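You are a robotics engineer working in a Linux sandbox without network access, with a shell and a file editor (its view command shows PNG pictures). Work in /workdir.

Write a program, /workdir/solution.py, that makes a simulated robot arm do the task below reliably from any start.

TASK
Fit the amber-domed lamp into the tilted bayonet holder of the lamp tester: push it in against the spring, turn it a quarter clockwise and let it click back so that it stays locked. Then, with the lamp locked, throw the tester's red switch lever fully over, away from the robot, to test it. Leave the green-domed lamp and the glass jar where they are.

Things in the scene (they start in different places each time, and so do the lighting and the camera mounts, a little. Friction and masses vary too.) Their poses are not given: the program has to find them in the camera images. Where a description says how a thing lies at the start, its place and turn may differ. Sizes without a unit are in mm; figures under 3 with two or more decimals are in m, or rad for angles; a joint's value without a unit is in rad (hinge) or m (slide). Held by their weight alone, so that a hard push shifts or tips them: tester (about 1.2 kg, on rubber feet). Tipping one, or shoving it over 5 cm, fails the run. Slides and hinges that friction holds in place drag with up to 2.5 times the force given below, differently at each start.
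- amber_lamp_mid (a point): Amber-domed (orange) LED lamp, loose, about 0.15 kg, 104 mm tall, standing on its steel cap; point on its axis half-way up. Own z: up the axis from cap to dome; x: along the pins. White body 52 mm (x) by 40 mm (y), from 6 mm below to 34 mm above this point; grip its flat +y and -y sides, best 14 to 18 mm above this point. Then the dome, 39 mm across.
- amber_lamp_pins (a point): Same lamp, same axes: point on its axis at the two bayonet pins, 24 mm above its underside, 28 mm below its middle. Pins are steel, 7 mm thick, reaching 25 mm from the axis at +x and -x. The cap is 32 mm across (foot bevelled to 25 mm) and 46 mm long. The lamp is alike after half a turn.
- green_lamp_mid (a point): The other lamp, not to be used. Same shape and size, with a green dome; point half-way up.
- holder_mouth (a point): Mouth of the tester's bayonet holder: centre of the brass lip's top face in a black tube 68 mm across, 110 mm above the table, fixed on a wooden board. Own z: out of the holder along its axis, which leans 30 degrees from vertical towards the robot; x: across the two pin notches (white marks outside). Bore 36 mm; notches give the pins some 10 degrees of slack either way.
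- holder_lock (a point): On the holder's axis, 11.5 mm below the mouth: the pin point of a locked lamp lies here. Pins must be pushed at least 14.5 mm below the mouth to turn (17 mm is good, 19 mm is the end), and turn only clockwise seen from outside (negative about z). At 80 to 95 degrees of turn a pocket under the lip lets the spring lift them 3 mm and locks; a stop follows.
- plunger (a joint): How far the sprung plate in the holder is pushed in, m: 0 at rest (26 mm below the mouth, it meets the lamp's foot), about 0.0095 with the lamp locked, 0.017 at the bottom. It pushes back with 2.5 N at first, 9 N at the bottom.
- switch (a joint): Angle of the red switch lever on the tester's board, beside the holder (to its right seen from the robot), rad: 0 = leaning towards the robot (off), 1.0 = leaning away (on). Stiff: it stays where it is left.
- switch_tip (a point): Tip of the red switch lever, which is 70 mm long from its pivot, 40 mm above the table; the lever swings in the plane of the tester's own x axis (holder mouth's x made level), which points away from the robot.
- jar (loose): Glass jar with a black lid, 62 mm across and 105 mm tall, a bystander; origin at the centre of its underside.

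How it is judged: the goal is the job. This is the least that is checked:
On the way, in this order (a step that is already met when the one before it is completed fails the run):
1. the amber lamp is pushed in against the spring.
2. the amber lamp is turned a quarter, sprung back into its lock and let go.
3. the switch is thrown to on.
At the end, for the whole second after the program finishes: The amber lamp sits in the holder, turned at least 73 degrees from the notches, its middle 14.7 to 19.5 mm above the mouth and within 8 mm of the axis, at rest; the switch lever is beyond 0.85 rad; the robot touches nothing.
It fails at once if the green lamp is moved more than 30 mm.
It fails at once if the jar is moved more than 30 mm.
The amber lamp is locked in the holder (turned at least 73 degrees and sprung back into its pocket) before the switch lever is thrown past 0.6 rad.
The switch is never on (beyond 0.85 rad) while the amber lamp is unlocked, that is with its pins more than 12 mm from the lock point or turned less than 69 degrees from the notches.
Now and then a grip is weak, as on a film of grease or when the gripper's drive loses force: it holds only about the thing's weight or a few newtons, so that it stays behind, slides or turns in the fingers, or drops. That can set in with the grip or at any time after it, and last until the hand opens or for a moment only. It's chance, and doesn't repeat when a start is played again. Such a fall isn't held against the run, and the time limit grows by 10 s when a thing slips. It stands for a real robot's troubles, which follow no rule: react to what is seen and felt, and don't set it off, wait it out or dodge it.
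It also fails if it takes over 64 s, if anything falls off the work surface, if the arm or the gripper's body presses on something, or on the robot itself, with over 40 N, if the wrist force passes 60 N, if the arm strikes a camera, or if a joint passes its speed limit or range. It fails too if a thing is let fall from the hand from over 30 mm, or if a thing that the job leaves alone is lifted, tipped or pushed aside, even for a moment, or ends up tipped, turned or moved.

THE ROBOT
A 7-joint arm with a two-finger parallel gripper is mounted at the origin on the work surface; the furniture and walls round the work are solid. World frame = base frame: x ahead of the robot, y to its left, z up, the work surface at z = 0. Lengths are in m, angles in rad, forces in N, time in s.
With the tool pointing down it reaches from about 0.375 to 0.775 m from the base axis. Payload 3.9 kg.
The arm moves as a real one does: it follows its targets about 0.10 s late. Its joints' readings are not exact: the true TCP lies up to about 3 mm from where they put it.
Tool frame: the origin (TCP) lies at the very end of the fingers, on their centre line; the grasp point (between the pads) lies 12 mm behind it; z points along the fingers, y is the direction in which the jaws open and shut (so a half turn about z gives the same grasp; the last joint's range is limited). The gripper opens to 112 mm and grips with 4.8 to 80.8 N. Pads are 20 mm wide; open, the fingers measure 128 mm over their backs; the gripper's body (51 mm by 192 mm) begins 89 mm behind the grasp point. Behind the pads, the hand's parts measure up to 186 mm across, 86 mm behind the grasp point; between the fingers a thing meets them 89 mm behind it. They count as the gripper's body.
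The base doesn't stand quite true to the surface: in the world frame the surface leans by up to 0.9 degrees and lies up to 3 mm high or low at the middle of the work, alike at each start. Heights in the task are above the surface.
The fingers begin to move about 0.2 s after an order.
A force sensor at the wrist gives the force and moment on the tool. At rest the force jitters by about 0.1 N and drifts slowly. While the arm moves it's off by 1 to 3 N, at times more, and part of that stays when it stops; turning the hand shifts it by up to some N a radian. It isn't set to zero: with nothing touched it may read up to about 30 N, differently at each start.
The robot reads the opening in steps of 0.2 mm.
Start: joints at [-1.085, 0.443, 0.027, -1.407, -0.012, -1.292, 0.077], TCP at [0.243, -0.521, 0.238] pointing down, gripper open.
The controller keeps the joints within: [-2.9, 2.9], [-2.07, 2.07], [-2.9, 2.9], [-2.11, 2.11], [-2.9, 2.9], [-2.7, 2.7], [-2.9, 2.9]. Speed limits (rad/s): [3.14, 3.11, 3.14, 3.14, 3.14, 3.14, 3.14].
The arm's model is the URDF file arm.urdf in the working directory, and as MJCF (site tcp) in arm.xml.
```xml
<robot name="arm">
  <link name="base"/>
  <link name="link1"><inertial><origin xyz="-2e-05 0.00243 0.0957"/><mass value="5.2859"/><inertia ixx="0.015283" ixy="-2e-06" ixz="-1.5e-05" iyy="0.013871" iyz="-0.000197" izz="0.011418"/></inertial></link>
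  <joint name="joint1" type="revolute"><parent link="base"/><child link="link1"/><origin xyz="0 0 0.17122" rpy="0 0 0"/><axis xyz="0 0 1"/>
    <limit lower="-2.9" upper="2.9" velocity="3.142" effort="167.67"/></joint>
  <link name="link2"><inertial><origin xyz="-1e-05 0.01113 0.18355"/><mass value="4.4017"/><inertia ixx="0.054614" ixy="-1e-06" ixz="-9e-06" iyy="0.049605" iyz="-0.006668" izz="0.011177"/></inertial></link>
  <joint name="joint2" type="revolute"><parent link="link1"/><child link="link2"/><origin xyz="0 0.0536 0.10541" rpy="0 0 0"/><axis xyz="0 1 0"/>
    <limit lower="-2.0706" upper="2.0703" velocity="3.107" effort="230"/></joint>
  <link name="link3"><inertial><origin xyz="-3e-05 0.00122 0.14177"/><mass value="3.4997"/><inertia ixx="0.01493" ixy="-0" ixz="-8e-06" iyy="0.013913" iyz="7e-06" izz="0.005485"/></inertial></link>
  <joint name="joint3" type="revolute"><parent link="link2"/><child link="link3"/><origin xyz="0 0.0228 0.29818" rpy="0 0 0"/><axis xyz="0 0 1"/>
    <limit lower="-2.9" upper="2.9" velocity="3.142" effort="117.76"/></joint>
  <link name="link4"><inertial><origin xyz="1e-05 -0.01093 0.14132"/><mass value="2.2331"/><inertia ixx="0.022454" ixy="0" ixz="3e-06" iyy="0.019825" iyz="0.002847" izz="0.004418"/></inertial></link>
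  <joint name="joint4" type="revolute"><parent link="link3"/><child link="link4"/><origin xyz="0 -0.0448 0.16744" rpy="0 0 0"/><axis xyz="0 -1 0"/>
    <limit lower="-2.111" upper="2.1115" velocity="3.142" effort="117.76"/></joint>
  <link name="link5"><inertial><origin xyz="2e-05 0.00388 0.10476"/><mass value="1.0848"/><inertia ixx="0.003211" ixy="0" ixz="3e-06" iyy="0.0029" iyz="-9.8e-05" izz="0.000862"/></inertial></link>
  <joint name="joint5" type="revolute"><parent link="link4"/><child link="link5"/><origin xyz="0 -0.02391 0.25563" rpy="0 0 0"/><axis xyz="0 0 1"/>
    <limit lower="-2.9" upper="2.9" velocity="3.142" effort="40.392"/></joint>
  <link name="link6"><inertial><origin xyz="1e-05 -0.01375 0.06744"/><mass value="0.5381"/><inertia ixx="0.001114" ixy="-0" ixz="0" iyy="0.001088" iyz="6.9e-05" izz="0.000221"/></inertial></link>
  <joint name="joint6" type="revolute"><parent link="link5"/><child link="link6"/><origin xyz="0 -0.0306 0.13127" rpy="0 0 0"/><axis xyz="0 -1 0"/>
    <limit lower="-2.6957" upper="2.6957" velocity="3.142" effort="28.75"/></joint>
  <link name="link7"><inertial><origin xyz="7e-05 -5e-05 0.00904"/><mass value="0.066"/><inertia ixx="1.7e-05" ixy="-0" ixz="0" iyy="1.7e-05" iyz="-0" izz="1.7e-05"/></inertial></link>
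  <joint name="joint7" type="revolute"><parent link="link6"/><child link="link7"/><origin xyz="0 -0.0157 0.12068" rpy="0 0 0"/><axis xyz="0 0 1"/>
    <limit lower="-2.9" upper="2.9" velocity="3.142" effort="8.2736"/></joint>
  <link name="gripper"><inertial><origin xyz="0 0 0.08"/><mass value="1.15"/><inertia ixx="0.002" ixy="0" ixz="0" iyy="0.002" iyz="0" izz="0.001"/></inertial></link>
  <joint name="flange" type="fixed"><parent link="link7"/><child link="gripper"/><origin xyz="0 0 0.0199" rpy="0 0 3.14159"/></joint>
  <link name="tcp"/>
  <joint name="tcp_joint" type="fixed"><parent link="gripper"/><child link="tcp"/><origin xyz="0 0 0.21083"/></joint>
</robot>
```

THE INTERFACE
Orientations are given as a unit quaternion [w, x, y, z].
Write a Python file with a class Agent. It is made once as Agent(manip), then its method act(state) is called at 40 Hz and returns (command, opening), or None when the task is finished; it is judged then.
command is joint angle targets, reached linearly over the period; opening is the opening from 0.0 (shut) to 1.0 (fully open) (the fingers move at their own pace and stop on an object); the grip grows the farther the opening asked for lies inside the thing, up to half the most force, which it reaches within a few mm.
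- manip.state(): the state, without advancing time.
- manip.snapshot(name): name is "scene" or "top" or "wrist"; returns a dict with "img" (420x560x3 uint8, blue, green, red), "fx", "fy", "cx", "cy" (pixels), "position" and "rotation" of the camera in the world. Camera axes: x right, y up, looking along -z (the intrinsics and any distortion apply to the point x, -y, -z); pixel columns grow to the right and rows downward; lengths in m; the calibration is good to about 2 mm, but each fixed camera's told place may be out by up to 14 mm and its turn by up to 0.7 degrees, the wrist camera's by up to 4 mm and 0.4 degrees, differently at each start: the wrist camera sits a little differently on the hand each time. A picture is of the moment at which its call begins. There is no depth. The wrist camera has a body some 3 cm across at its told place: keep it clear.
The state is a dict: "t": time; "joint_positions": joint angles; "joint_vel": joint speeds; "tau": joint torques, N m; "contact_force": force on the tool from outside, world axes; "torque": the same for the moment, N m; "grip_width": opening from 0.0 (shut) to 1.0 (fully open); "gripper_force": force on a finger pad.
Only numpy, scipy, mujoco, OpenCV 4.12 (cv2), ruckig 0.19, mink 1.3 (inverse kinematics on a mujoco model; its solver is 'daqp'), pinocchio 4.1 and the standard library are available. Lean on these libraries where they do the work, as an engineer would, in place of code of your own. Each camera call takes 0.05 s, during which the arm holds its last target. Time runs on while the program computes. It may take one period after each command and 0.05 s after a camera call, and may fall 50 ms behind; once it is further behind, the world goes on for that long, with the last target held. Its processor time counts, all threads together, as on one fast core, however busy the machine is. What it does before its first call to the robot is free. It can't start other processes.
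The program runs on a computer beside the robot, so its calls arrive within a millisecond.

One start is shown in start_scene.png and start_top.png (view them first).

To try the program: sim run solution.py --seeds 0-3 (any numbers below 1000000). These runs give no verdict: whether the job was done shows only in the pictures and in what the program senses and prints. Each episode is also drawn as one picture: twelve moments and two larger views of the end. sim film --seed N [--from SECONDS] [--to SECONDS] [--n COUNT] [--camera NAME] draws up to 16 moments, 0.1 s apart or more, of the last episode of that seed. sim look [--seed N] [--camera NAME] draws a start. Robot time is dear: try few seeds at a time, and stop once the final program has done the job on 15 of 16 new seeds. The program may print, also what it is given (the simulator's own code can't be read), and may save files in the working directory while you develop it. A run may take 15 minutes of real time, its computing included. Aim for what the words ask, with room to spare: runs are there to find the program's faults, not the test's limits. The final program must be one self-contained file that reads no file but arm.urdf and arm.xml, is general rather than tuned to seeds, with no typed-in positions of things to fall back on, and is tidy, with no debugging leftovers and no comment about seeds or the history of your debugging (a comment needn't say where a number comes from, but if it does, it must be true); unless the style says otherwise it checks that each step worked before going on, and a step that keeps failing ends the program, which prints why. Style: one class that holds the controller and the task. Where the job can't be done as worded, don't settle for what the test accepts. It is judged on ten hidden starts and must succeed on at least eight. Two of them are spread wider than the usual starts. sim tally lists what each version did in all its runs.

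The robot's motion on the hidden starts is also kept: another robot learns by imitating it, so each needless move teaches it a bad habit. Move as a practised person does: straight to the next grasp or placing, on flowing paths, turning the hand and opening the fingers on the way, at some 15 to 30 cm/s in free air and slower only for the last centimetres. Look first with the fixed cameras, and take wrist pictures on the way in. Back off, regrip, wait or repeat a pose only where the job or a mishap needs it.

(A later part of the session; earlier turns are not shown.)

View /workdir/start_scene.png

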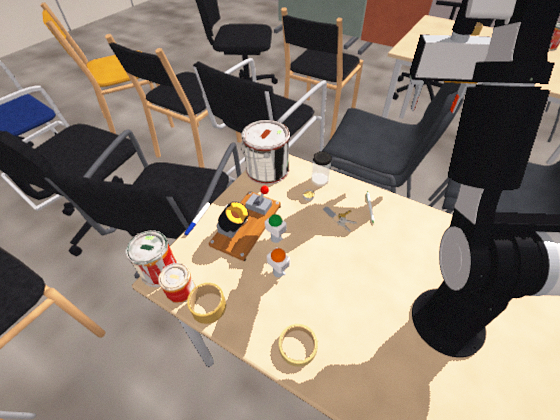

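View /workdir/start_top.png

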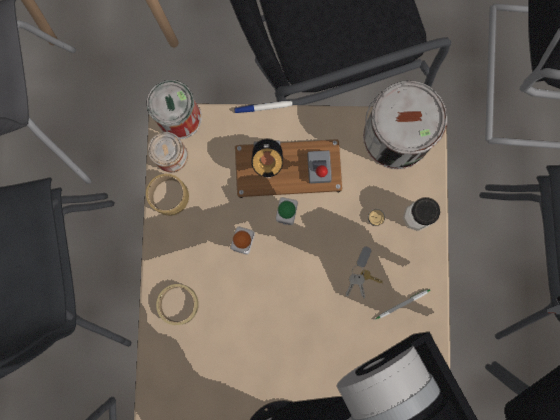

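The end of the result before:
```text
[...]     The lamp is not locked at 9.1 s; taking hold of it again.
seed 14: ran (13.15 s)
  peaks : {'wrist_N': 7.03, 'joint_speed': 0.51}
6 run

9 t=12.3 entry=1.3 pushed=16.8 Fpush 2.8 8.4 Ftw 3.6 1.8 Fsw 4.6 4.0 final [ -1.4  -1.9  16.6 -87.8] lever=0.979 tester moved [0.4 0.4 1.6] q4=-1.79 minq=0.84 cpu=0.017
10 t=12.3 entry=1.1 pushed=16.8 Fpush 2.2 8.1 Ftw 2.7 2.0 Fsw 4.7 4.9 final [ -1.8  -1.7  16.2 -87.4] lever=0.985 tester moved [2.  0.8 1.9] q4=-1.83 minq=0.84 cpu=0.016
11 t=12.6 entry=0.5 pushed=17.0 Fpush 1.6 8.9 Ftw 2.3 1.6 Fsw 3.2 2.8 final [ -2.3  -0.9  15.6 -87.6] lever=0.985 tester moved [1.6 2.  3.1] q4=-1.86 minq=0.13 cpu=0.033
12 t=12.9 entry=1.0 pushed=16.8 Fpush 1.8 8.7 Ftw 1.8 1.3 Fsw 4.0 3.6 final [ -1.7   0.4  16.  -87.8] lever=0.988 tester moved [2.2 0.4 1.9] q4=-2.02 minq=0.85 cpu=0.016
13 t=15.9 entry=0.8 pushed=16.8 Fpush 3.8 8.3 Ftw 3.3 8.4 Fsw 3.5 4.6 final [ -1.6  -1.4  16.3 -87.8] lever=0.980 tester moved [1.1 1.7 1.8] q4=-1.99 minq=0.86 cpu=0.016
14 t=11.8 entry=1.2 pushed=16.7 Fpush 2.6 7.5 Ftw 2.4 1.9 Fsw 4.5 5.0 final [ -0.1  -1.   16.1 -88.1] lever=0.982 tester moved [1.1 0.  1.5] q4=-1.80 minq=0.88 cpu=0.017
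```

```bash
cd /workdir; python dev/an.py 11 | tail -n +6| awk '$5<0.7'; cp /tmp/a.png /tmp/b.png; python dev/an.py 13 7 13.6 3| tail -n +16
```

View /tmp/b.png

```text
2 2.12 fit_lamp/fetch LAMP 0.12 d [ 4.1 -4.5  0.1 -0.   0.  -2.4] inhand [ -50.1  -34.6  111.3   -0.5   -0.3 -129.8]
2 2.12 fit_lamp/fetch LAMP 0.13 d [-2.2  0.   0.2  0.  -0.  -8.1] inhand [-49.9 -35.3 111.9  -0.    0.4  99.3]
7 5.45 fit_lamp/carry TESTER 0.67 d [ 1.5 -1.8 -2.3 -0.3  0.4 -0.6] [599.   28.   -6.   -0.3   0.4 -11.1]
7 5.45 fit_lamp/carry TESTER 0.14 d [ 0.3  0.  -3.6 -0.1  0.3 -0.9] [596.9  44.9 -11.8  -1.5   2.4  -6.6]
7 5.45 fit_lamp/carry TESTER 0.05 d [-1.  -0.  -0.4  0.  -0.  -0. ] [650.1 125.6   1.1   0.1   0.2  -9.5]
8 7.60 fit_lamp/push_in TESTER 0.92 d [0.3 0.3 0.5 0.  0.1 0. ] [621.3 104.4  -5.1  -0.2   0.1  -5.7]
9 7.95 fit_lamp/push_in LAMP 0.87 d [-0.2  0.   1.3  0.  -0.1  0. ] inhand [-1.5  0.2 -4.   0.   0.1 -0. ]
9 7.95 fit_lamp/push_in TESTER 0.92 d [ 0.1  0.   0.   0.  -0.  -0. ] [621.4 104.4  -5.1  -0.2   0.1  -5.7]
10 8.70 fit_lamp LAMP 0.92 d [-2.5  0.8  0.5 -0.4 -2.8  0.9] inhand [-3.8 -0.8 -3.9 -0.4  2.8 -0.9]
10 8.70 fit_lamp TESTER 0.9 d [ 0.  -0.1 -0.1  0.  -0.1 -0. ] [621.4 104.4  -5.2  -0.2   0.   -5.8]
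11 9.10 fit_lamp LAMP 0.91 d [-0.   0.1 -0.3  0.  -0.1 -0. ] inhand [-4.9 -0.2 -3.6 -0.4  2.9 -0.8]
11 9.10 fit_lamp TESTER 0.92 d [-0.1  0.   0.  -0.   0.1 -0. ] [621.2 104.4  -5.1  -0.2   0.1  -5.8]
12 9.68 fit_lamp/push_in LAMP 0.91 d [ 0.2 -0.2  0.6 -0.   0.1 -0. ] inhand [ 0.2  0.4  0.1 -0.5  2.9  0.1]
13 10.80 fit_lamp/push_in LAMP 0.92 d [-0.3  0.  -0.1 -0.   0.3  0. ] inhand [-0.   0.4  0.1 -0.5  2.6  0.1]
13 10.80 fit_lamp/push_in TESTER 0.91 d [ 0.1  0.1  0.1 -0.   0.   0. ] [621.4 104.5  -5.   -0.2   0.1  -5.8]
14 12.75 fit_lamp LAMP 0.92 d [0.2 0.7 0.5 0.1 0.4 0.2] inhand [ 0.2  0.  -0.2 -0.4  2.2 -0.1]
14 12.75 fit_lamp TESTER 0.93 d [-0.2  0.6 -0.4 -0.1  0.2  0. ] [621.2 105.1  -5.4  -0.3   0.3  -5.8]
14 12.75 fit_lamp KNOB 1.0 d [ 0.  -0.   0.  -0.   0.6 -0. ] 
15 15.12 throw_switch TESTER 0.99 d [0.8 0.8 1.7 0.  0.1 0. ] [622.1 105.8  -3.7  -0.3   0.3  -5.8]
15 15.12 throw_switch KNOB 1.0 d [-0.  -0.1 -0.   0.  -1.1  0. ] 
7.00 /push_in/until v0.049 pins [-0.3  0.1 -0.8] 0 F [0. 0. 0.] Mz 0.28 w 39.7 40.4
7.08 /push_in/until v0.048 pins [-0.2  0.1 -4.4] 0 F [-1.1 -0.1  3.9] Mz 0.29 w 39.7 40.4
7.15 /push_in/until v0.035 pins [-0.1  0.1 -7.8] 0 F [-1.4  1.9  4.8] Mz 0.28 w 39.7 40.4
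7.22 /push_in/until v0.019 pins [-0.   0.  -9.9] 0 F [-1.2  1.5  6. ] Mz 0.27 w 39.7 40.4
7.30 /push_in/until v0.018 pins [  0.1   0.  -11.3] 0 F [-1.4  1.4  6.6] Mz 0.27 w 39.7 40.4
7.38 /push_in/until v0.021 pins [  0.4   0.  -12.6] 0 F [-1.   0.8  7.6] Mz 0.27 w 39.7 40.4
7.45 /push_in/until v0.025 pins [  0.5   0.  -14.3] 0 F [-1.2  1.2  8.1] Mz 0.27 w 39.7 40.4
7.53 p/push_in/wait v0.017 pins [  0.6  -0.1 -16. ] 0 F [0.7 1.8 8.4] Mz 0.28 w 39.7 40.4
7.60 /push_in/until v0.003 pins [ -0.9  -0.7 -15. ] 0 F [0.2 1.6 8.1] Mz 0.27 w 39.7 40.4
7.72 /push_in/until v0.001 pins [ -0.9  -0.7 -15.2] 0 F [0.3 1.5 8.1] Mz 0.27 w 39.7 40.4
7.80 /push_in/until v0.005 pins [ -0.9  -0.6 -15.2] 0 F [0.  0.6 8.2] Mz 0.28 w 39.7 40.4
7.88 p/push_in/wait v0.011 pins [ -1.   -0.7 -15.9] 0 F [0.7 1.8 8.3] Mz 0.27 w 39.7 40.4
7.95 ease_off/until v0.006 pins [ -1.2  -0.7 -15.3] 0 F [0.5 1.4 7.9] Mz 0.28 w 39.7 40.4
8.07 ease_off/until v0.000 pins [ -1.1  -0.7 -15.8] 0 F [0.2 1.4 8.1] Mz 0.29 w 39.7 40.4
8.15 ease_off/until v0.001 pins [ -1.1  -0.7 -15.8] 0 F [0.3 1.6 8.1] Mz 0.27 w 39.7 40.4
8.22 ease_off/until v0.033 pins [ -1.   -1.6 -15.4] 0 F [-0.2  4.3  6.7] Mz 0.28 w 39.7 40.4
8.30 ease_off/until v0.057 pins [ -0.1  -2.1 -12.4] 0 F [0.1 4.8 5.2] Mz 0.28 w 39.7 40.4
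8.38 mp/let_go/open v0.061 pins [-0.7 -2.  -8. ] 0 F [0.9 3.6 4.3] Mz 0.26 w 39.7 40.4
8.45 mp/let_go/open v0.040 pins [-1.7 -1.4 -4. ] 0 F [1.3 1.6 3.3] Mz 0.28 w 39.7 40.4
8.53 mp/let_go/open v0.014 pins [-1.8 -0.7 -1.8] 0 F [-0.9  0.9  0.7] Mz 0.27 w 39.7 40.4
8.60 mp/let_go/open v0.001 pins [-1.5 -0.9 -1.4] 0 F [0.7 0.7 1.8] Mz 0.28 w 40.6 0.0
8.68 mp/let_go/open v0.001 pins [-1.5 -1.  -1.4] 0 F [0.8 0.5 2. ] Mz 0.27 w 47.5 0.0
8.80 fit_lamp/wait  v0.000 pins [-1.3 -0.9 -1.4] 0 F [0.4 0.5 1.9] Mz 0.27 w 57.1 0.0
8.88 fit_lamp/wait  v0.000 pins [-1.3 -0.9 -1.4] 0 F [0.6 0.8 2. ] Mz 0.28 w 57.8 0.0
8.95 fit_lamp/wait  v0.010 pins [-1.3 -0.9 -1.4] 0 F [-0.4  0.3  2. ] Mz 0.27 w 58.0 0.0
9.03 fit_lamp/wait  v0.008 pins [-0.5 -0.4 -1.3] 0 F [0.8 1.  1.9] Mz 0.26 w 58.0 0.0
9.10 ip/close/until v0.007 pins [-0.3 -0.3 -1.3] 0 F [0.5 0.5 1.9] Mz 0.28 w 58.0 0.0
9.22 ip/close/until v0.004 pins [-0.9 -0.5 -2. ] 0 F [0.5 0.7 1.8] Mz 0.27 w 58.0 0.0
9.30 ip/close/until v0.001 pins [-0.9 -0.4 -2.1] 0 F [0.4 0.5 1.6] Mz 0.27 w 58.0 0.0
9.38 ip/close/until v0.031 pins [-1.2 -0.2 -2. ] 0 F [1.  1.1 1.9] Mz 0.28 w 58.0 0.0
9.45 ip/close/until v0.049 pins [-4.2 -0.6 -1.2] 0 F [0.6 1.  2.2] Mz 0.28 w 58.0 0.0
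9.53 p/regrip/close v0.026 pins [-6.7 -0.6  0.8] 1 F [0.5 0.  2.1] Mz 0.28 w 55.3 0.0
9.60 p/regrip/close v0.023 pins [-6.1 -0.   2.4] 1 F [0.7 0.7 2.7] Mz 0.27 w 47.5 0.0
9.68 /push_in/until v0.000 pins [-2.1 -0.2 -1.1] 1 F [0.8 0.5 2.5] Mz 0.25 w 39.7 40.4
9.80 /push_in/until v0.000 pins [-2.1 -0.2 -1.1] 1 F [0.9 0.5 2.6] Mz 0.27 w 39.7 40.4
9.88 /push_in/until v0.012 pins [-2.1 -0.1 -1.1] 1 F [ 1.1 -1.2  1.5] Mz 0.27 w 39.7 40.4
9.95 /push_in/until v0.026 pins [-1.6  0.9 -0.5] 1 F [ 1.9 -2.1  0.2] Mz 0.26 w 39.7 40.4
10.03 /push_in/until v0.013 pins [-0.7  1.6  0.1] 0 F [ 0.6 -1.6  0.5] Mz 0.27 w 39.7 40.4
10.10 /push_in/until v0.012 pins [-0.4  1.6 -0. ] 0 F [0.  0.5 1.1] Mz 0.27 w 39.7 40.4
10.18 /push_in/until v0.032 pins [ 0.1  0.9 -1. ] 0 F [-0.2  1.3  0. ] Mz 0.27 w 39.7 40.4
10.25 /push_in/until v0.039 pins [ 0.6 -0.7 -3. ] 0 F [0.3 1.1 3.6] Mz 0.27 w 39.7 40.4
10.32 /push_in/until v0.044 pins [ 0.4 -0.7 -6.1] 0 F [-0.  -0.3  5.2] Mz 0.28 w 39.7 40.4
10.40 /push_in/until v0.030 pins [-0.8 -0.3 -8.9] 0 F [0.6 0.5 5.6] Mz 0.27 w 39.7 40.4
10.47 /push_in/until v0.023 pins [ -1.5   0.  -10.7] 0 F [ 1.  -0.5  7.1] Mz 0.29 w 39.7 40.4
10.55 /push_in/until v0.022 pins [ -1.3   0.3 -12.3] 0 F [-0.5 -0.3  8. ] Mz 0.27 w 39.7 40.4
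10.62 /push_in/until v0.024 pins [ -1.1   0.3 -14. ] 0 F [-1.4  0.1  7.8] Mz 0.28 w 39.7 40.4
10.70 /push_in/until v0.021 pins [ -0.5   0.2 -15.7] 0 F [-1.4  1.3  8.5] Mz 0.28 w 39.7 40.4
10.78 p/push_in/wait v0.008 pins [ -0.2   0.1 -16.8] 0 F [-1.8  1.7  8. ] Mz 0.28 w 39.7 40.4
10.90 mp/twist/until v0.000 pins [ -0.8  -0.  -17.3] 0 F [-1.5  1.   8.8] Mz 0.28 w 39.7 40.4
10.97 mp/twist/until v0.000 pins [ -0.8  -0.  -17.3] 0 F [-1.4  1.1  8.8] Mz 0.3 w 39.7 40.4
11.05 mp/twist/until v0.003 pins [ -0.8   0.  -17.3] 0 F [-1.4  1.2  8.9] Mz 0.26 w 39.7 40.4
11.12 mp/twist/until v0.005 pins [ -0.6   0.2 -17.4] -2 F [-0.9  0.4  9.1] Mz 0.27 w 39.7 40.4
11.20 mp/twist/until v0.008 pins [ -0.3   0.4 -17.7] -5 F [-0.1  0.9  8.4] Mz 0.26 w 39.7 40.4
11.28 mp/twist/until v0.012 pins [  0.1   0.8 -18.1] -9 F [ 0.3  0.6 10. ] Mz 0.27 w 39.7 40.4
11.35 mp/twist/until v0.005 pins [  0.4   1.2 -18.6] -15 F [ 0.8  1.1 10.3] Mz 0.25 w 39.7 40.4
11.43 mp/twist/until v0.008 pins [  0.1   1.1 -18.7] -21 F [ 1.5  0.7 13.9] Mz 0.23 w 39.7 40.4
11.50 mp/twist/until v0.007 pins [ -0.4   0.7 -18.4] -28 F [-1.1  1.9  8.6] Mz 0.23 w 39.7 40.4
11.57 mp/twist/until v0.001 pins [ -0.6   0.5 -18.2] -35 F [-0.1  1.2  9.7] Mz 0.22 w 39.7 40.4
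11.65 mp/twist/until v0.004 pins [ -0.4   0.6 -18.3] -42 F [-1.6  0.3  7.9] Mz 0.19 w 39.7 40.4
11.72 mp/twist/until v0.002 pins [ -0.2   0.8 -18.4] -49 F [-0.7  0.8  9.3] Mz 0.17 w 39.7 40.4
11.80 mp/twist/until v0.004 pins [ -0.1   0.9 -18.5] -56 F [-0.8  1.7  9.5] Mz 0.14 w 39.7 40.4
11.88 mp/twist/until v0.008 pins [ -0.1   0.5 -18.5] -63 F [-0.7  1.5  8.1] Mz 0.12 w 39.7 40.4
11.95 mp/twist/until v0.012 pins [  0.   -0.1 -18.5] -69 F [0.7 0.6 9. ] Mz 0.1 w 39.7 40.4
12.03 mp/twist/until v0.013 pins [  0.2  -1.1 -18.6] -76 F [-1.   1.7  9.6] Mz 0.07 w 39.7 40.4
12.10 mp/twist/until v0.002 pins [  0.3  -1.4 -18.6] -81 F [-0.4  2.4 11.7] Mz 0.02 w 39.7 40.4
12.18 mp/twist/until v0.002 pins [  0.2  -1.2 -18.6] -84 F [ 0.3  2.1 11.2] Mz 0.02 w 39.7 40.4
12.25 ease_off/until v0.001 pins [  0.2  -1.2 -18.6] -87 F [-0.6  0.7 11.7] Mz -0.0 w 39.7 40.4
12.32 ease_off/until v0.006 pins [  0.1  -1.1 -18.6] -87 F [-0.4  0.8  9.4] Mz -0.01 w 39.7 40.4
12.40 ease_off/until v0.023 pins [  0.1  -0.8 -17.7] -88 F [-0.4  0.1  9. ] Mz 0.0 w 39.7 40.4
12.47 mp/let_go/open v0.027 pins [  0.1  -0.8 -15.8] -88 F [-0.1  0.4  8.5] Mz -0.01 w 39.7 40.4
12.55 mp/let_go/open v0.023 pins [  0.1  -0.6 -13.9] -88 F [-0.3  0.3  7.6] Mz 0.0 w 39.7 40.4
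12.62 mp/let_go/open v0.018 pins [ -0.1  -0.3 -12.3] -88 F [0.1 0.3 7. ] Mz 0.0 w 39.7 40.4
12.70 mp/let_go/open v0.006 pins [ -0.4   0.4 -11.4] -88 F [0.4 1.  1.9] Mz -0.01 w 44.8 0.0
12.82 ow_switch/wait v0.001 pins [ -0.3  -0.2 -11. ] -88 F [0.7 1.1 1.8] Mz -0.0 w 56.3 0.0
12.90 ow_switch/wait v0.000 pins [ -0.3  -0.2 -11. ] -88 F [0.5 1.  1.7] Mz -0.0 w 57.6 0.0
12.97 ow_switch/wait v0.015 pins [ -0.4  -0.3 -11. ] -88 F [0.9 1.9 2.2] Mz 0.01 w 58.0 0.0
13.05 ow_switch/wait v0.070 pins [ -1.   -2.2 -10.9] -88 F [0.4 1.8 2.3] Mz 0.01 w 58.0 0.0
13.12 w_switch/until v0.146 pins [ -0.1  -9.5 -10.2] -87 F [1.5 1.6 2.1] Mz -0.0 w 58.0 0.0
13.20 w_switch/until v0.186 pins [  0.6 -21.4  -8.9] -87 F [0.5 0.9 2.5] Mz -0.0 w 58.0 0.0
13.28 w_switch/until v0.187 pins [  0.8 -35.9  -7.5] -88 F [-0.2  1.6  2.2] Mz -0.01 w 58.0 0.0
13.35 w_switch/until v0.223 pins [ -1.9 -51.2  -6.1] -88 F [-1.3  1.2  3. ] Mz -0.01 w 58.0 0.0
13.43 w_switch/until v0.192 pins [ -5.7 -66.8  -4.2] -88 F [-1.7  0.5  0.3] Mz -0.01 w 58.0 0.0
13.50 w_switch/until v0.183 pins [ -6.2 -80.7  -0.6] -89 F [-1.2  0.7  3. ] Mz -0.01 w 58.0 0.0
13.57 w_switch/until v0.159 pins [ -7.6 -94.    1.7] -89 F [0.  0.6 1.4] Mz -0.02 w 58.0 0.0
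```

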